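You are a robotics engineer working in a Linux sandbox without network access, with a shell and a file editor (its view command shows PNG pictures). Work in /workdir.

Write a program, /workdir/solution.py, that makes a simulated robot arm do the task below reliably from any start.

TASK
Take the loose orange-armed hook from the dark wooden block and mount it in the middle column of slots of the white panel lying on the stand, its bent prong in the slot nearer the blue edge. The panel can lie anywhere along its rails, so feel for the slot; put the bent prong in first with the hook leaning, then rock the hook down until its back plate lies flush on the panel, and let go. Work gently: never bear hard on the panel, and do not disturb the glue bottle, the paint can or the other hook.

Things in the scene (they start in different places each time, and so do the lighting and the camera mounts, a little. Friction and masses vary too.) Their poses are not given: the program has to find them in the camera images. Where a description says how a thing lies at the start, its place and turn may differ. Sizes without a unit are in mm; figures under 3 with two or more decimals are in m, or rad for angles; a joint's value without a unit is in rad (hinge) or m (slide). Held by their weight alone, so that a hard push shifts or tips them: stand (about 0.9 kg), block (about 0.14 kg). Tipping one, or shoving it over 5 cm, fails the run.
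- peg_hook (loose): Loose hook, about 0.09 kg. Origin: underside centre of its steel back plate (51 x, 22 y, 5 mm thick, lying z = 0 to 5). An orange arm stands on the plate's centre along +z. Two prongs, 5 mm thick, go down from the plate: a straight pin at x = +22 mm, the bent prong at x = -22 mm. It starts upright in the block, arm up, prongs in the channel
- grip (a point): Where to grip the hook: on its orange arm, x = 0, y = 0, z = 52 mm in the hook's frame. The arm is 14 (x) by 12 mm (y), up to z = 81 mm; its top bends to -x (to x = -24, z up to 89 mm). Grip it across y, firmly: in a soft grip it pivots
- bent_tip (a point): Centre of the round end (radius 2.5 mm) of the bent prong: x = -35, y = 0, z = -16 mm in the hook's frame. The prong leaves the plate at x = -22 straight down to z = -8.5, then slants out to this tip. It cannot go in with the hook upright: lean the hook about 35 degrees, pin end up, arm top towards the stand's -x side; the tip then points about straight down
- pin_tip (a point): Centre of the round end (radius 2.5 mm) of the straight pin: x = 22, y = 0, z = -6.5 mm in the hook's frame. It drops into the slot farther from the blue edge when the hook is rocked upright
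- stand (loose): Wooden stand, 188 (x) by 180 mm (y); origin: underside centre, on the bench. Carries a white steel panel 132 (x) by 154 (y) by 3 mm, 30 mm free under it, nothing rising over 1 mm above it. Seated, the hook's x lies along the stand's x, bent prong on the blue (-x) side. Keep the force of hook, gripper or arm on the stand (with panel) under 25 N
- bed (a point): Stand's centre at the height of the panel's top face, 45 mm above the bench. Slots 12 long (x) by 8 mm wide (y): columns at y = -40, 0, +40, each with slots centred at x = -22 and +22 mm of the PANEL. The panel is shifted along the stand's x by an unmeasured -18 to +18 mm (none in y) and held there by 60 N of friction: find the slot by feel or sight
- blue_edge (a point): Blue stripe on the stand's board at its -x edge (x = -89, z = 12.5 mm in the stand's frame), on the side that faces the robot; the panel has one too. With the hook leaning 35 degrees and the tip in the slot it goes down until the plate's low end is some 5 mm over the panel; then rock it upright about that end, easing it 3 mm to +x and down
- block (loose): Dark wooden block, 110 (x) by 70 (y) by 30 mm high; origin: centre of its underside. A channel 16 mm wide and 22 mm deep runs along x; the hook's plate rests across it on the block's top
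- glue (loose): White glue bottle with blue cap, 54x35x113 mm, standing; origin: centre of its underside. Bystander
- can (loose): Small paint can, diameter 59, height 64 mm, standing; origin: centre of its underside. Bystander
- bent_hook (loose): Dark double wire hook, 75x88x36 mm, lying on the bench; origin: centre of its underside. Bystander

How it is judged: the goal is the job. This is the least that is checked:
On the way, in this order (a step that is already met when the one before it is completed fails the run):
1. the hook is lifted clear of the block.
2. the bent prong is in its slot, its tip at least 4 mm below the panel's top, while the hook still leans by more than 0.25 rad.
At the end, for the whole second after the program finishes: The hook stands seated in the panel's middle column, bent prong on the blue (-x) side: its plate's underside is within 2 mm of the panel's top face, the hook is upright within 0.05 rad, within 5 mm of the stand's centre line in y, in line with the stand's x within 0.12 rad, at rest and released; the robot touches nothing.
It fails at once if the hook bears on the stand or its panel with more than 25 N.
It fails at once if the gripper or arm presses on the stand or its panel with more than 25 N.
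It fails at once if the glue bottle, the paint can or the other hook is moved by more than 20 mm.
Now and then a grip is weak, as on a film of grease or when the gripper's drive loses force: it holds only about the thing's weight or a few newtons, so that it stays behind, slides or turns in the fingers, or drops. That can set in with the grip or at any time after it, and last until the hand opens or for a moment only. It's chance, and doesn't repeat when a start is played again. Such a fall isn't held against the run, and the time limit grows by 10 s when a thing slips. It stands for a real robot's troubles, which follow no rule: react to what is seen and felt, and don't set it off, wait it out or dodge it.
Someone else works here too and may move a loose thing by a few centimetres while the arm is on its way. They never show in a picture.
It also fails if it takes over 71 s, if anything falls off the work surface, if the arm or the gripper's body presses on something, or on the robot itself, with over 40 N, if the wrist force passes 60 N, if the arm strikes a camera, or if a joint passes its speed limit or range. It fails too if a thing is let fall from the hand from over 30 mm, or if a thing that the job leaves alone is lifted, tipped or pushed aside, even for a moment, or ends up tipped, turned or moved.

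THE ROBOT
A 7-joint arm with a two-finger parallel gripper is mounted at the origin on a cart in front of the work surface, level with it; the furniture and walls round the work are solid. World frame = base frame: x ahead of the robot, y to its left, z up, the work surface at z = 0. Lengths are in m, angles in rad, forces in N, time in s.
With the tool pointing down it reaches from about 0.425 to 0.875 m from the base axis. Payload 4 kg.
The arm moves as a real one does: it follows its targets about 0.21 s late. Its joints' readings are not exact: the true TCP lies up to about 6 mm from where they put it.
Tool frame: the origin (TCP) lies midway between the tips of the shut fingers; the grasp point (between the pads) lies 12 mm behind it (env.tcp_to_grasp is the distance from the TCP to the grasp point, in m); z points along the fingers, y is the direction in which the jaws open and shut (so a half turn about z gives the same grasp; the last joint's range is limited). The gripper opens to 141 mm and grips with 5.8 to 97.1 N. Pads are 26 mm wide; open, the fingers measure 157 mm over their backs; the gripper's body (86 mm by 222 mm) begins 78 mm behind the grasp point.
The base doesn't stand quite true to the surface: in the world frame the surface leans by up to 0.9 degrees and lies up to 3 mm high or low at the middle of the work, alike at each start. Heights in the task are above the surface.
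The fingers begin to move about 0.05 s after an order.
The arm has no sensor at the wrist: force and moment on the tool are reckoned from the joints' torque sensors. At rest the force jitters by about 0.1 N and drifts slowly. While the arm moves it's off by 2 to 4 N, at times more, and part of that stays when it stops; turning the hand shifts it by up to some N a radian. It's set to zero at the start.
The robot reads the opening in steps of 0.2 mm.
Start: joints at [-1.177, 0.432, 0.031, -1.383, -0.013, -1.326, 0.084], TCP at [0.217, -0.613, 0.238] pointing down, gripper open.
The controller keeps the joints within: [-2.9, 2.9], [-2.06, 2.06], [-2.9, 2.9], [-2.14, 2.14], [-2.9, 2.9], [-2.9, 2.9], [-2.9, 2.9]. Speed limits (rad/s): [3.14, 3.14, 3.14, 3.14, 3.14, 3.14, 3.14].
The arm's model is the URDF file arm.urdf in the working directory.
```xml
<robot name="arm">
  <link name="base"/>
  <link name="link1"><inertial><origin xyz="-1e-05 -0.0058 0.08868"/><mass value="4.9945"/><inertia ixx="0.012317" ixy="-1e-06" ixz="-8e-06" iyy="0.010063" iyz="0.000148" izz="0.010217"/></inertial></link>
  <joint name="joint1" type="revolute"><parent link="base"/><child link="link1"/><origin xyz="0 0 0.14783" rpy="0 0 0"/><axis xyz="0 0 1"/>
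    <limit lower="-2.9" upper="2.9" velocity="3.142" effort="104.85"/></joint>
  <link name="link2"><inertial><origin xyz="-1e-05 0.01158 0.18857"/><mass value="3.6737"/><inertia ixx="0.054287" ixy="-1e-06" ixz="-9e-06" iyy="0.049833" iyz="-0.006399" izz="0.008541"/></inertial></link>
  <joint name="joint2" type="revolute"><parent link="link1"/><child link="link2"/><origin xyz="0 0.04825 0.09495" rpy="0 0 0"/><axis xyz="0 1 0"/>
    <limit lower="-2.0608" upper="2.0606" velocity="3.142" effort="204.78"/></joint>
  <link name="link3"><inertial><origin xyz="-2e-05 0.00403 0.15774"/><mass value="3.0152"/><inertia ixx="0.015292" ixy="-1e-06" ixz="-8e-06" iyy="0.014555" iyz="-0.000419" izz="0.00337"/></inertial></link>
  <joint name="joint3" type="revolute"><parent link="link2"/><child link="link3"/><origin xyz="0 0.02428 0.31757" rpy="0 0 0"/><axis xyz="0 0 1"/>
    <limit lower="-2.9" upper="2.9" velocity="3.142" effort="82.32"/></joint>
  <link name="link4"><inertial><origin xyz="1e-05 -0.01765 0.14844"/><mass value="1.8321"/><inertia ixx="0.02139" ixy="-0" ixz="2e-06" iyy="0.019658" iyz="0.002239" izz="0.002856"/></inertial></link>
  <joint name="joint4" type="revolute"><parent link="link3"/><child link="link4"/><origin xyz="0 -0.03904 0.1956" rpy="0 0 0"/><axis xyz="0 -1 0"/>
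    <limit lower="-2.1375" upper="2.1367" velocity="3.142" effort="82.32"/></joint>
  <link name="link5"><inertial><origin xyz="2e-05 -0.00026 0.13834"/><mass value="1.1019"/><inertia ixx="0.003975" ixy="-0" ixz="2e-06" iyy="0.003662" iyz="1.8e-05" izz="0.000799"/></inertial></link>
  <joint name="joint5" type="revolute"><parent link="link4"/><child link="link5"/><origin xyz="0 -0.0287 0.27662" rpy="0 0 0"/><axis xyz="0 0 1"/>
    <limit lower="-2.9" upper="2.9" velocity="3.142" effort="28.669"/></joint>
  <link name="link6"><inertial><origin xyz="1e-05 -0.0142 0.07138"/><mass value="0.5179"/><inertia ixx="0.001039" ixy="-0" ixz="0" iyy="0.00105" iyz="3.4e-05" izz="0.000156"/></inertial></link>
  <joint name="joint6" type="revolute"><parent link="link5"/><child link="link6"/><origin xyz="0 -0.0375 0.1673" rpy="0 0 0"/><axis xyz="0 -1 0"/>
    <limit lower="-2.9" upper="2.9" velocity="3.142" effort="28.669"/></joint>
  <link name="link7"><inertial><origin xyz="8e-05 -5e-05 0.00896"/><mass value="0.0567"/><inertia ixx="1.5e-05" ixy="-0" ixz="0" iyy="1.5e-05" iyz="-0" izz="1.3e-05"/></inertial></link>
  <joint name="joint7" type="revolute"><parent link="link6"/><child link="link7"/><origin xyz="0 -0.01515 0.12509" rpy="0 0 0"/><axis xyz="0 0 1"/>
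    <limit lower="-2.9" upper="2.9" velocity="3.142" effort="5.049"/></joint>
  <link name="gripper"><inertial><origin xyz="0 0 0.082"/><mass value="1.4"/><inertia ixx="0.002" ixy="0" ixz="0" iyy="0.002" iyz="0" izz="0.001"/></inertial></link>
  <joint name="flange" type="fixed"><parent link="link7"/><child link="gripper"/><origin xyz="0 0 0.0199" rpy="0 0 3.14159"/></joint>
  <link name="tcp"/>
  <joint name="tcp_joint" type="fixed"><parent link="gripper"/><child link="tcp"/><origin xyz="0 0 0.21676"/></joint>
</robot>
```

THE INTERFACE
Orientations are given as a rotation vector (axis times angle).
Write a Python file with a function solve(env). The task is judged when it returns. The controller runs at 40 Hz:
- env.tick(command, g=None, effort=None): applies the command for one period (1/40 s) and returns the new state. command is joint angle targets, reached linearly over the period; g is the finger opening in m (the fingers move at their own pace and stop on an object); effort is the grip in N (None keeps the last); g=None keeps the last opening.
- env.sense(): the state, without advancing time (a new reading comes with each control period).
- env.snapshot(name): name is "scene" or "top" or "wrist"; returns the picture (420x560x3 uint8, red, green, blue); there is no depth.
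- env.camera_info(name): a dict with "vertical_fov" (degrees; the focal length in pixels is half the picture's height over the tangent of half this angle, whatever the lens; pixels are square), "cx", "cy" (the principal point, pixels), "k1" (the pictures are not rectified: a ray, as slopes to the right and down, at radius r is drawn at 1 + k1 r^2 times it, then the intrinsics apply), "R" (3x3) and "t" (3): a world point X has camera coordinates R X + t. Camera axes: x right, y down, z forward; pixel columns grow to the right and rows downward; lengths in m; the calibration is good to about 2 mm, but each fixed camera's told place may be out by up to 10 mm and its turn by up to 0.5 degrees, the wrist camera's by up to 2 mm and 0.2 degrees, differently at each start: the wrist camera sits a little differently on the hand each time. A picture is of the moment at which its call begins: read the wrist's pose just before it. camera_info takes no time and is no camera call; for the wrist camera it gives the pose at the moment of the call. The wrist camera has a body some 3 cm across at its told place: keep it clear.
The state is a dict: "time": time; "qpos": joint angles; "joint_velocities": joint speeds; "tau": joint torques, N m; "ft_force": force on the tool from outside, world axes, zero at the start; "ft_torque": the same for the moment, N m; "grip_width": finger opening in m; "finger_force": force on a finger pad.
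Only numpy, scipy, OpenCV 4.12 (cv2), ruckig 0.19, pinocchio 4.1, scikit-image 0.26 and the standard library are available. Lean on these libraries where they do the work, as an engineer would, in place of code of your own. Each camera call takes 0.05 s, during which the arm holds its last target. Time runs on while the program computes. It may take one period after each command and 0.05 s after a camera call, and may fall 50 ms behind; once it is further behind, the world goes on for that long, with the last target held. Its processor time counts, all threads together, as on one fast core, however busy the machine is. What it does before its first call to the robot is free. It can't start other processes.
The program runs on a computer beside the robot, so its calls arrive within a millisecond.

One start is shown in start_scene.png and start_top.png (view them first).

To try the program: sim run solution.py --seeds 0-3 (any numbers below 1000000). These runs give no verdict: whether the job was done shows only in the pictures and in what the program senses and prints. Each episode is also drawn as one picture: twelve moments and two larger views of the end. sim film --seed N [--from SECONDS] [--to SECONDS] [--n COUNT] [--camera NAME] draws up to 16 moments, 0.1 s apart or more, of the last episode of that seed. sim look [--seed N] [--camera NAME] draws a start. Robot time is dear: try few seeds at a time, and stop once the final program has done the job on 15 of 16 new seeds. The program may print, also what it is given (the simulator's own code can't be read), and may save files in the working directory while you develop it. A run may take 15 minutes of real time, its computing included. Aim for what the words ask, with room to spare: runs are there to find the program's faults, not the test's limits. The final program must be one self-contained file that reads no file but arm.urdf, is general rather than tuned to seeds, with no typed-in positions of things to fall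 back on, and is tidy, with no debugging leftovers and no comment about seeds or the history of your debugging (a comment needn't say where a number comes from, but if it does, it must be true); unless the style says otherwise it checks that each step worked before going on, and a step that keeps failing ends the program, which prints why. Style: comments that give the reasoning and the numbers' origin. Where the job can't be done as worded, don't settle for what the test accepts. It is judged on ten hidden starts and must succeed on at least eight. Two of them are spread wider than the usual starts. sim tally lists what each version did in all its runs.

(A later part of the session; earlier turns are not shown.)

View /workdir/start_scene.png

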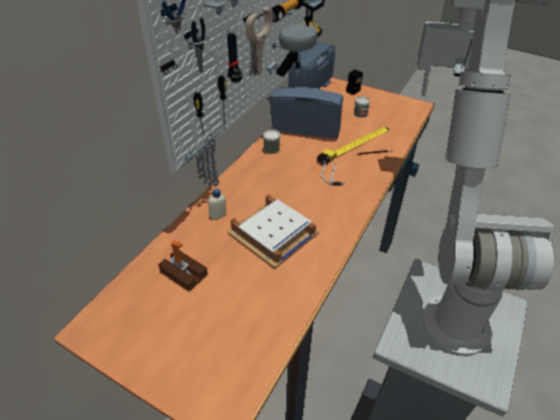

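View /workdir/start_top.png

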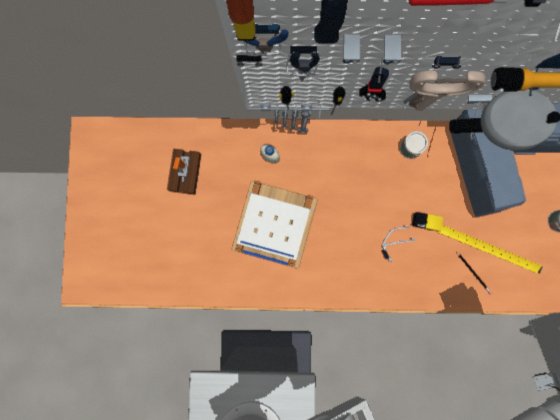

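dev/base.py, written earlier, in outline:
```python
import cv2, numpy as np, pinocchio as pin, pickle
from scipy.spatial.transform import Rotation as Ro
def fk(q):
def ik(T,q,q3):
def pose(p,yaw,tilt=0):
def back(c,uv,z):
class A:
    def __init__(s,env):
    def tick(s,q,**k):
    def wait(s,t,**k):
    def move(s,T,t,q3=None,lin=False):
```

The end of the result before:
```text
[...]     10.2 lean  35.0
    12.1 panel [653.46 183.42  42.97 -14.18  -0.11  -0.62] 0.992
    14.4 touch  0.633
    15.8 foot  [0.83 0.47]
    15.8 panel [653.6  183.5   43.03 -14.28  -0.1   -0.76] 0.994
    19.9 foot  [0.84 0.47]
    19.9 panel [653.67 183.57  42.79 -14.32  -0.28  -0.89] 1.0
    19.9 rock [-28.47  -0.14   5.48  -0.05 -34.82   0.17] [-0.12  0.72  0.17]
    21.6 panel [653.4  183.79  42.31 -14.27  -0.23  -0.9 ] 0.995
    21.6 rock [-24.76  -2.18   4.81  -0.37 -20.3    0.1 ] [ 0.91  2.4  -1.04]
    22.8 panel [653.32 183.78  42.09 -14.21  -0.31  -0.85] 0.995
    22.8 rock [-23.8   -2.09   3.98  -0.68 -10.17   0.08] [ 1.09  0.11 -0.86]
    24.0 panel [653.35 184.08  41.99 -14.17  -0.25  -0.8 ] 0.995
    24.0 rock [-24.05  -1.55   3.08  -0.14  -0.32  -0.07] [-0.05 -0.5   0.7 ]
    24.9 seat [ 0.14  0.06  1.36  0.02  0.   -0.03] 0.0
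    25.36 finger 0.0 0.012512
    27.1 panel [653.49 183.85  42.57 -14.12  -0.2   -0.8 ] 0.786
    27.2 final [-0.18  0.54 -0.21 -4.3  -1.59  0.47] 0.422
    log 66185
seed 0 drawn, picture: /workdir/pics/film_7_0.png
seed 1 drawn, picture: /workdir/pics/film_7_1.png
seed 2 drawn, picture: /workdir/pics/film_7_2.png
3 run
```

View /workdir/pics/film_7_2.png

```bash
cd /workdir; cat > dev/l.py <<'E'
import pickle,sys,numpy as np;sys.path.insert(0,'dev');from base import *
np.set_printoptions(precision=2,suppress=True,linewidth=200)
log,pics=pickle.load(open(f'dev/r_{sys.argv[1]}.pkl','rb'));a,b,n=map(float,sys.argv[2:5])
for i,(q,s) in enumerate(log):
    if a<s['time']<b and i%n==0:
        A,B=fk(q),fk(s['qpos']);Q=fk(log[max(i-7,0)][0]);print('%.2f'%s['time'],B[:3,3]*1e3,(Q-B)[:3,3]*1e3,(log[max(i-7,0)][0]-s['qpos'])*1e3,s['ft_force'],round(s['finger_force'],1),round(s['grip_width']*1e3,1))
E
python3 dev/l.py 71145 14 25 6
python3 - <<'E'
import pickle,cv2,numpy as np
r=[]
for k in [71145,74021,66185]:
    log,pics=pickle.load(open(f'dev/r_{k}.pkl','rb'))
    r.append(np.hstack([cv2.resize(p[4][130:300,190:340,::-1],None,fx=3,fy=3,interpolation=cv2.INTER_NEAREST) for p in (pics[3],pics[-7],pics[-3],pics[-1])]))
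cv2.imwrite('m.png',np.vstack(r))
E
```

View /workdir/m.png

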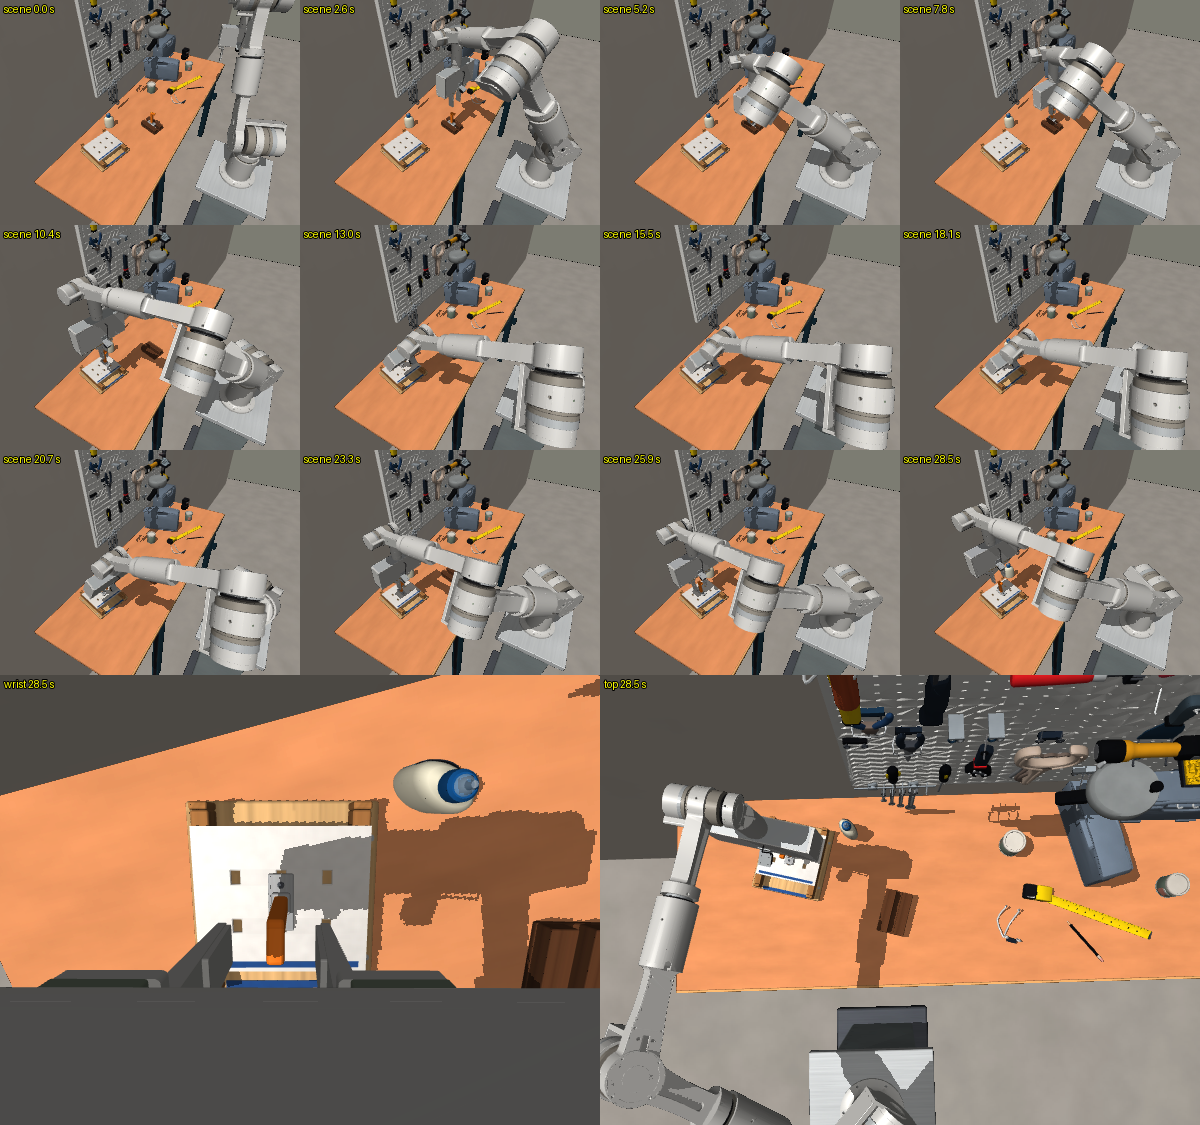

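```text
14.01 [552.35 250.79 115.1 ] [-0.95  1.38  1.33] [ 2.23 -5.14 -0.07  0.42 -3.16 -2.52 -1.49] [-6.07 -1.86 -5.5 ] 80.0 11.6
14.16 [551.76 250.76 117.44] [-0.71  1.31  1.41] [ 2.4  -4.49  0.05  0.49 -4.81 -1.87  1.51] [-6.27 -1.79 -5.54] 80.0 11.6
14.31 [550.93 251.48 118.65] [-0.17  0.66  0.37] [ 0.42 -1.31  0.06  0.7  -0.43 -1.11 -1.7 ] [-6.18 -1.76 -5.41] 80.0 11.6
14.46 [547.91 250.52 118.88] [-1.26  2.84  0.13] [ 5.1  -0.48  0.07 -0.   -0.31  0.1  -0.53] [-5.99 -2.31 -5.5 ] 80.0 11.6
14.61 [541.7  253.63 118.77] [-1.34  1.6   0.24] [ 5.28 -0.97  0.1  -1.9  -3.38  1.71  4.52] [-6.05 -2.92 -5.42] 80.0 11.6
14.76 [537.11 258.74 118.58] [ 0.8  -2.79  0.43] [-2.31 -0.74 -0.4  -2.13 -3.34  2.21  3.83] [-6.23 -0.89 -6.44] 80.0 11.6
14.91 [536.82 257.3  118.63] [ 1.07 -1.34  0.38] [-2.32 -0.16 -0.18 -0.32 -0.64  1.73  0.93] [-5.99 -2.54 -5.81] 80.0 11.6
15.11 [537.1  257.24 118.82] [ 0.8  -1.28  0.19] [-2.3  -0.05 -0.19 -0.06 -0.13  0.59  0.17] [-6.1  -2.36 -5.73] 80.0 11.6
15.26 [537.62 256.61 118.92] [ 0.28 -0.65 -0.36] [-1.26  1.01 -0.19 -0.14  2.08  0.29 -1.1 ] [-6.15 -2.5  -5.66] 80.0 11.6
15.41 [537.77 256.31 118.5 ] [ 0.14 -0.35 -0.82] [-0.46  3.13 -0.18  0.05  2.2   0.28 -1.05] [-6.19 -2.69 -5.73] 80.0 11.6
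15.56 [537.88 256.34 117.75] [ 0.04 -0.37 -0.96] [-0.09  3.86 -0.18  0.    1.53  0.17 -0.86] [-6.22 -2.85 -5.72] 80.0 11.6
15.71 [537.9  256.16 116.45] [ 0.03 -0.18 -0.55] [ 0.02  2.32 -0.19 -0.    1.14  0.17 -0.73] [-5.56 -2.47 -5.59] 80.0 11.6
15.86 [537.91 256.07 115.26] [ 0.04 -0.09 -0.25] [-0.    1.14 -0.2  -0.02  0.94  0.15 -0.65] [-5.9  -2.43 -5.73] 80.0 11.6
16.01 [537.91 256.05 114.23] [ 0.05 -0.07 -0.11] [-0.05  0.57 -0.21 -0.03  0.84  0.13 -0.6 ] [-5.93 -2.1  -5.61] 80.0 11.6
16.16 [537.92 256.06 113.3 ] [ 0.05 -0.07 -0.06] [-0.08  0.38 -0.21 -0.03  0.8   0.13 -0.58] [-5.94 -2.09 -5.73] 80.0 11.6
16.31 [537.93 256.07 112.4 ] [ 0.05 -0.08 -0.05] [-0.09  0.34 -0.21 -0.04  0.77  0.11 -0.56] [-6.06 -2.22 -5.5 ] 80.0 11.6
16.46 [537.93 256.08 111.5 ] [ 0.06 -0.08 -0.04] [-0.1   0.34 -0.21 -0.03  0.76  0.12 -0.56] [-6.02 -2.19 -5.49] 80.0 11.6
16.61 [537.95 256.09 110.61] [ 0.06 -0.08 -0.04] [-0.09  0.34 -0.21 -0.03  0.75  0.11 -0.55] [-5.86 -2.   -5.62] 80.0 11.6
16.76 [537.96 256.09 109.73] [ 0.06 -0.08 -0.04] [-0.09  0.35 -0.23 -0.03  0.79  0.12 -0.59] [-6.06 -1.85 -5.76] 80.0 11.6
16.91 [537.96 256.08 109.19] [ 0.07 -0.06 -0.1 ] [-0.12  0.49 -0.22 -0.03  1.11  0.17 -0.84] [-5.83 -2.08 -5.75] 80.0 11.6
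17.06 [537.97 256.1  109.04] [ 0.06 -0.09  0.06] [-0.03  0.11 -0.22 -0.01  0.24  0.02 -0.18] [-5.85 -2.08 -5.66] 80.0 11.6
17.21 [537.87 256.08 108.61] [ 0.04 -0.03  0.15] [ 0.1  -0.09 -0.22  0.04 -0.26 -0.08  0.15] [-5.89 -2.06 -5.73] 80.0 11.6
17.36 [537.65 255.97 107.79] [-0.1   0.18  0.  ] [ 0.52  0.23 -0.23 -0.09  0.43  0.1  -0.25] [-5.93 -2.31 -5.81] 80.0 11.6
17.51 [537.4  255.85 106.84] [-0.21  0.4  -0.03] [ 0.93  0.31 -0.23 -0.12  0.62  0.15 -0.36] [-5.96 -2.86 -6.03] 80.0 11.6
17.66 [537.15 255.74 105.88] [-0.31  0.61 -0.05] [ 1.31  0.32 -0.22 -0.12  0.69  0.15 -0.39] [-6.23 -2.86 -6.34] 80.0 11.6
17.81 [536.69 256.05 104.9 ] [-0.22  0.39 -0.04] [ 0.94  0.33 -0.24 -0.14  0.68  0.15 -0.39] [-6.34 -2.45 -6.22] 80.0 11.6
17.96 [536.21 256.42 103.93] [-0.1   0.13 -0.04] [ 0.46  0.34 -0.24 -0.14  0.68  0.15 -0.4 ] [-6.2  -2.41 -6.15] 80.0 11.6
18.11 [535.77 256.68 102.95] [-0.02 -0.03 -0.04] [ 0.16  0.34 -0.24 -0.14  0.69  0.15 -0.39] [-5.95 -2.36 -5.94] 80.0 11.6
18.26 [535.38 256.84 101.97] [ 0.01 -0.09 -0.04] [ 0.05  0.35 -0.25 -0.14  0.69  0.15 -0.4 ] [-6.09 -2.5  -6.03] 80.0 11.6
18.41 [535.02 256.95 100.99] [ 0.02 -0.1  -0.04] [ 0.02  0.35 -0.25 -0.13  0.7   0.14 -0.4 ] [-5.92 -2.77 -5.99] 80.0 11.6
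18.56 [534.66 257.04 100.01] [ 0.02 -0.1  -0.04] [ 0.03  0.35 -0.25 -0.13  0.7   0.15 -0.41] [-5.92 -2.79 -5.65] 80.0 11.6
18.71 [534.31 257.13  99.04] [ 0.01 -0.08 -0.04] [ 0.06  0.35 -0.26 -0.13  0.7   0.15 -0.41] [-5.95 -2.66 -5.8 ] 80.0 11.6
18.86 [533.95 257.22  98.08] [ 0.01 -0.08 -0.05] [ 0.07  0.4  -0.27 -0.15  0.84  0.18 -0.5 ] [-5.94 -2.63 -5.94] 80.0 11.6
19.01 [533.77 257.27  97.59] [ 0.01 -0.07 -0.05] [ 0.07  0.39 -0.27 -0.14  0.84  0.17 -0.5 ] [-5.79 -2.87 -5.97] 80.0 11.6
19.21 [533.71 257.37  97.4 ] [ 0.08 -0.18  0.14] [ 0.06  0.12 -0.26 -0.05 -0.5   0.04  1.25] [-5.8  -2.75 -5.72] 80.0 11.6
19.36 [533.53 255.7   95.65] [0.99 1.29 1.81] [-1.3  -4.3  -0.4   2.79 -0.76 -1.58  0.14] [-6.45 -2.46 -6.92] 80.0 11.6
19.51 [535.19 255.63  95.83] [0.83 0.92 1.45] [-4.02 -5.04 -0.27  4.17  2.31 -5.5  -4.66] [-6.05 -2.58 -5.96] 80.0 11.6
19.66 [537.08 255.59  96.29] [0.45 0.53 0.79] [-4.07 -3.23 -0.23  3.85  2.93 -6.3  -5.43] [-6.   -1.64 -5.1 ] 80.0 11.6
19.81 [538.76 255.33  96.41] [0.3  0.35 0.43] [-3.92 -1.89 -0.21  3.63  2.97 -6.37 -5.29] [-6.09 -2.05 -4.79] 80.0 11.6
19.96 [540.33 255.02  96.3 ] [0.27 0.22 0.27] [-3.96 -1.16 -0.21  3.55  2.89 -6.39 -5.01] [-6.38 -1.85 -4.39] 80.0 11.6
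20.11 [541.89 254.67  96.05] [0.28 0.11 0.22] [-4.09 -0.75 -0.2   3.54  2.8  -6.45 -4.77] [-6.33 -1.48 -4.11] 80.0 11.6
20.26 [543.44 254.29  95.74] [0.3  0.03 0.19] [-4.22 -0.42 -0.21  3.57  2.71 -6.52 -4.54] [-6.46 -1.53 -4.36] 80.0 11.6
20.41 [545.04 254.03  95.75] [ 0.29 -0.17 -0.19] [-4.33  0.94 -0.2   3.63  2.62 -6.61 -4.35] [-6.62 -2.   -4.07] 80.0 11.6
20.56 [547.25 252.97  96.28] [-0.31  0.44 -1.12] [ -5.86   3.71  -0.19   6.39   4.4  -12.46  -7.28] [-5.76 -1.7  -3.97] 80.0 11.6
20.71 [548.48 251.06  96.38] [-1.27  2.27 -1.3 ] [ 1.91  3.99 -0.08  2.75  1.83 -5.23 -4.1 ] [-5.48 -1.53 -4.13] 80.0 11.6
20.91 [546.53 254.56  95.37] [ 0.68 -1.23 -0.29] [ 0.68  1.06 -0.1  -2.14 -1.42  4.96  2.12] [-6.32 -2.38 -4.36] 80.0 11.6
21.06 [547.19 254.83  94.71] [ 1.24 -1.89  0.02] [-4.94  0.53 -0.08  1.43  0.81 -1.7   3.29] [-6.71 -2.33 -3.82] 80.0 11.6
21.21 [549.3  253.95  94.31] [ 0.62 -1.46 -0.03] [-5.78  0.59 -0.12  2.81  1.62 -5.73 -0.71] [-6.75 -1.57 -3.01] 80.0 11.6
21.36 [551.17 252.59  93.8 ] [ 0.25 -0.56 -0.01] [-4.83  0.72 -0.11  3.34  2.02 -6.68 -2.08] [-7.12 -1.28 -2.42] 80.0 11.6
21.51 [552.79 251.66  93.23] [ 0.14 -0.1   0.03] [-4.27  0.88 -0.11  3.61  2.11 -6.88 -2.55] [-7.08 -0.73 -3.07] 80.0 11.6
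21.66 [554.3  251.09  92.66] [0.14 0.01 0.04] [-4.15  1.06 -0.12  3.73  2.1  -6.91 -2.67] [-6.99 -0.8  -3.49] 80.0 11.6
21.81 [556.47 249.01  92.25] [-0.51  1.62 -0.14] [ -6.44   3.16  -0.15   8.63   4.5  -15.85  -5.76] [-6.46 -0.23 -3.05] 80.0 11.6
22.01 [556.5  248.87  92.1 ] [-0.55  1.76  0.01] [ 1.36  0.51 -0.03  1.52  1.08 -2.34 -4.72] [-7.17 -0.88 -2.7 ] 80.0 11.6
22.16 [555.07 252.14  91.88] [ 0.88 -1.52  0.22] [ 1.75 -1.78  0.02 -4.18 -2.07  8.41  1.01] [-7.14 -1.67 -2.82] 80.0 11.6
22.31 [556.24 252.14  91.33] [ 1.05 -1.91  0.03] [-5.46  0.61  0.    1.85  0.96 -2.98  2.37] [-7.15 -1.17 -2.64] 80.0 11.6
22.46 [558.06 251.19  90.64] [ 0.58 -1.37 -0.06] [-5.8   1.32 -0.04  3.16  1.55 -5.99 -0.29] [-7.23 -0.55 -2.31] 80.0 11.6
22.61 [559.77 249.79  89.81] [ 0.22 -0.37 -0.06] [-4.65  1.57 -0.01  3.7   1.93 -6.74 -1.27] [-7.45 -1.25 -2.19] 80.0 11.6
22.76 [561.25 249.04  88.96] [ 0.08 -0.02 -0.06] [-4.1   1.72 -0.02  3.85  1.95 -6.85 -1.62] [-7.15 -1.24 -2.29] 80.0 11.6
22.91 [562.62 248.58  88.07] [ 0.07  0.04 -0.07] [-4.    1.84 -0.02  3.93  1.94 -6.86 -1.72] [-7.23 -0.78 -1.67] 80.0 11.6
23.06 [564.8  246.14  87.39] [-0.98  2.14 -0.16] [ -2.88   3.68  -0.14   7.17   2.64 -12.39  -2.69] [-7.29 -0.37 -1.27] 80.0 11.6
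23.26 [565.33 246.86  87.23] [-1.52  1.42  0.  ] [ 1.1   0.59 -0.03  1.28  0.41 -4.85 -0.5 ] [-7.48 -1.65 -1.42] 80.0 11.6
23.41 [563.74 247.81  87.04] [0.07 0.47 0.09] [ 0.1   0.07 -0.03  0.57  0.57 -0.43 -0.02] [-7.34 -1.71 -1.55] 80.0 11.6
23.56 [563.44 248.29  86.61] [ 0.37 -0.   -0.07] [-0.33  0.15 -0.03  0.1   0.62  0.63 -0.07] [-7.23 -1.75 -1.46] 80.0 11.6
23.71 [563.43 248.58  86.11] [ 0.37 -0.28 -0.17] [-0.34  0.15 -0.03 -0.35  0.4   1.14 -0.09] [-7.41 -2.06 -1.42] 80.0 11.6
23.86 [563.4  248.77  85.72] [ 0.38 -0.47 -0.37] [-0.38  0.2   0.14 -0.82  0.38  1.82 -0.11] [-7.4  -2.01 -0.68] 80.0 11.6
24.01 [563.35 248.79  85.66] [ 0.42 -0.48 -0.9 ] [-0.44  0.47  0.85 -1.34  0.5   2.97 -0.1 ] [-7.95 -1.9   1.52] 80.0 11.6
24.16 [563.72 249.09  85.56] [ 0.04 -0.77 -1.39] [-1.41  0.73  1.43 -1.81  1.06  2.13 -4.57] [-8.25 -2.32  4.19] 80.0 11.6
24.31 [563.82 249.16  85.57] [-0.28 -0.25  0.04] [-0.68 -0.32  0.35 -0.01 -0.31 -1.04 -3.42] [-8.06 -2.47  3.68] 80.0 11.6
24.46 [563.82 249.16  85.56] [-0.27 -0.25  0.04] [-0.71 -0.33  0.35  0.   -0.28 -1.05 -1.97] [-8.04 -2.74  3.54] 80.0 11.6
24.61 [563.83 249.36  85.22] [-0.29 -0.45  0.38] [-0.64 -0.58 -0.06  0.14 -0.81 -1.47 -0.93] [-7.02 -1.88 -1.06] 0.0 17.3
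24.76 [563.91 249.17  85.45] [-0.36 -0.25  0.15] [-0.37 -0.36  0.19  0.04 -0.73 -1.19 -0.51] [-7.48 -2.02  0.37] 0.0 37.4
24.91 [563.84 249.01  85.29] [-0.29 -0.1   0.31] [-0.01 -0.53  0.03  0.1  -0.78 -0.93 -0.27] [-7.67 -1.83 -0.39] 0.0 49.3
```

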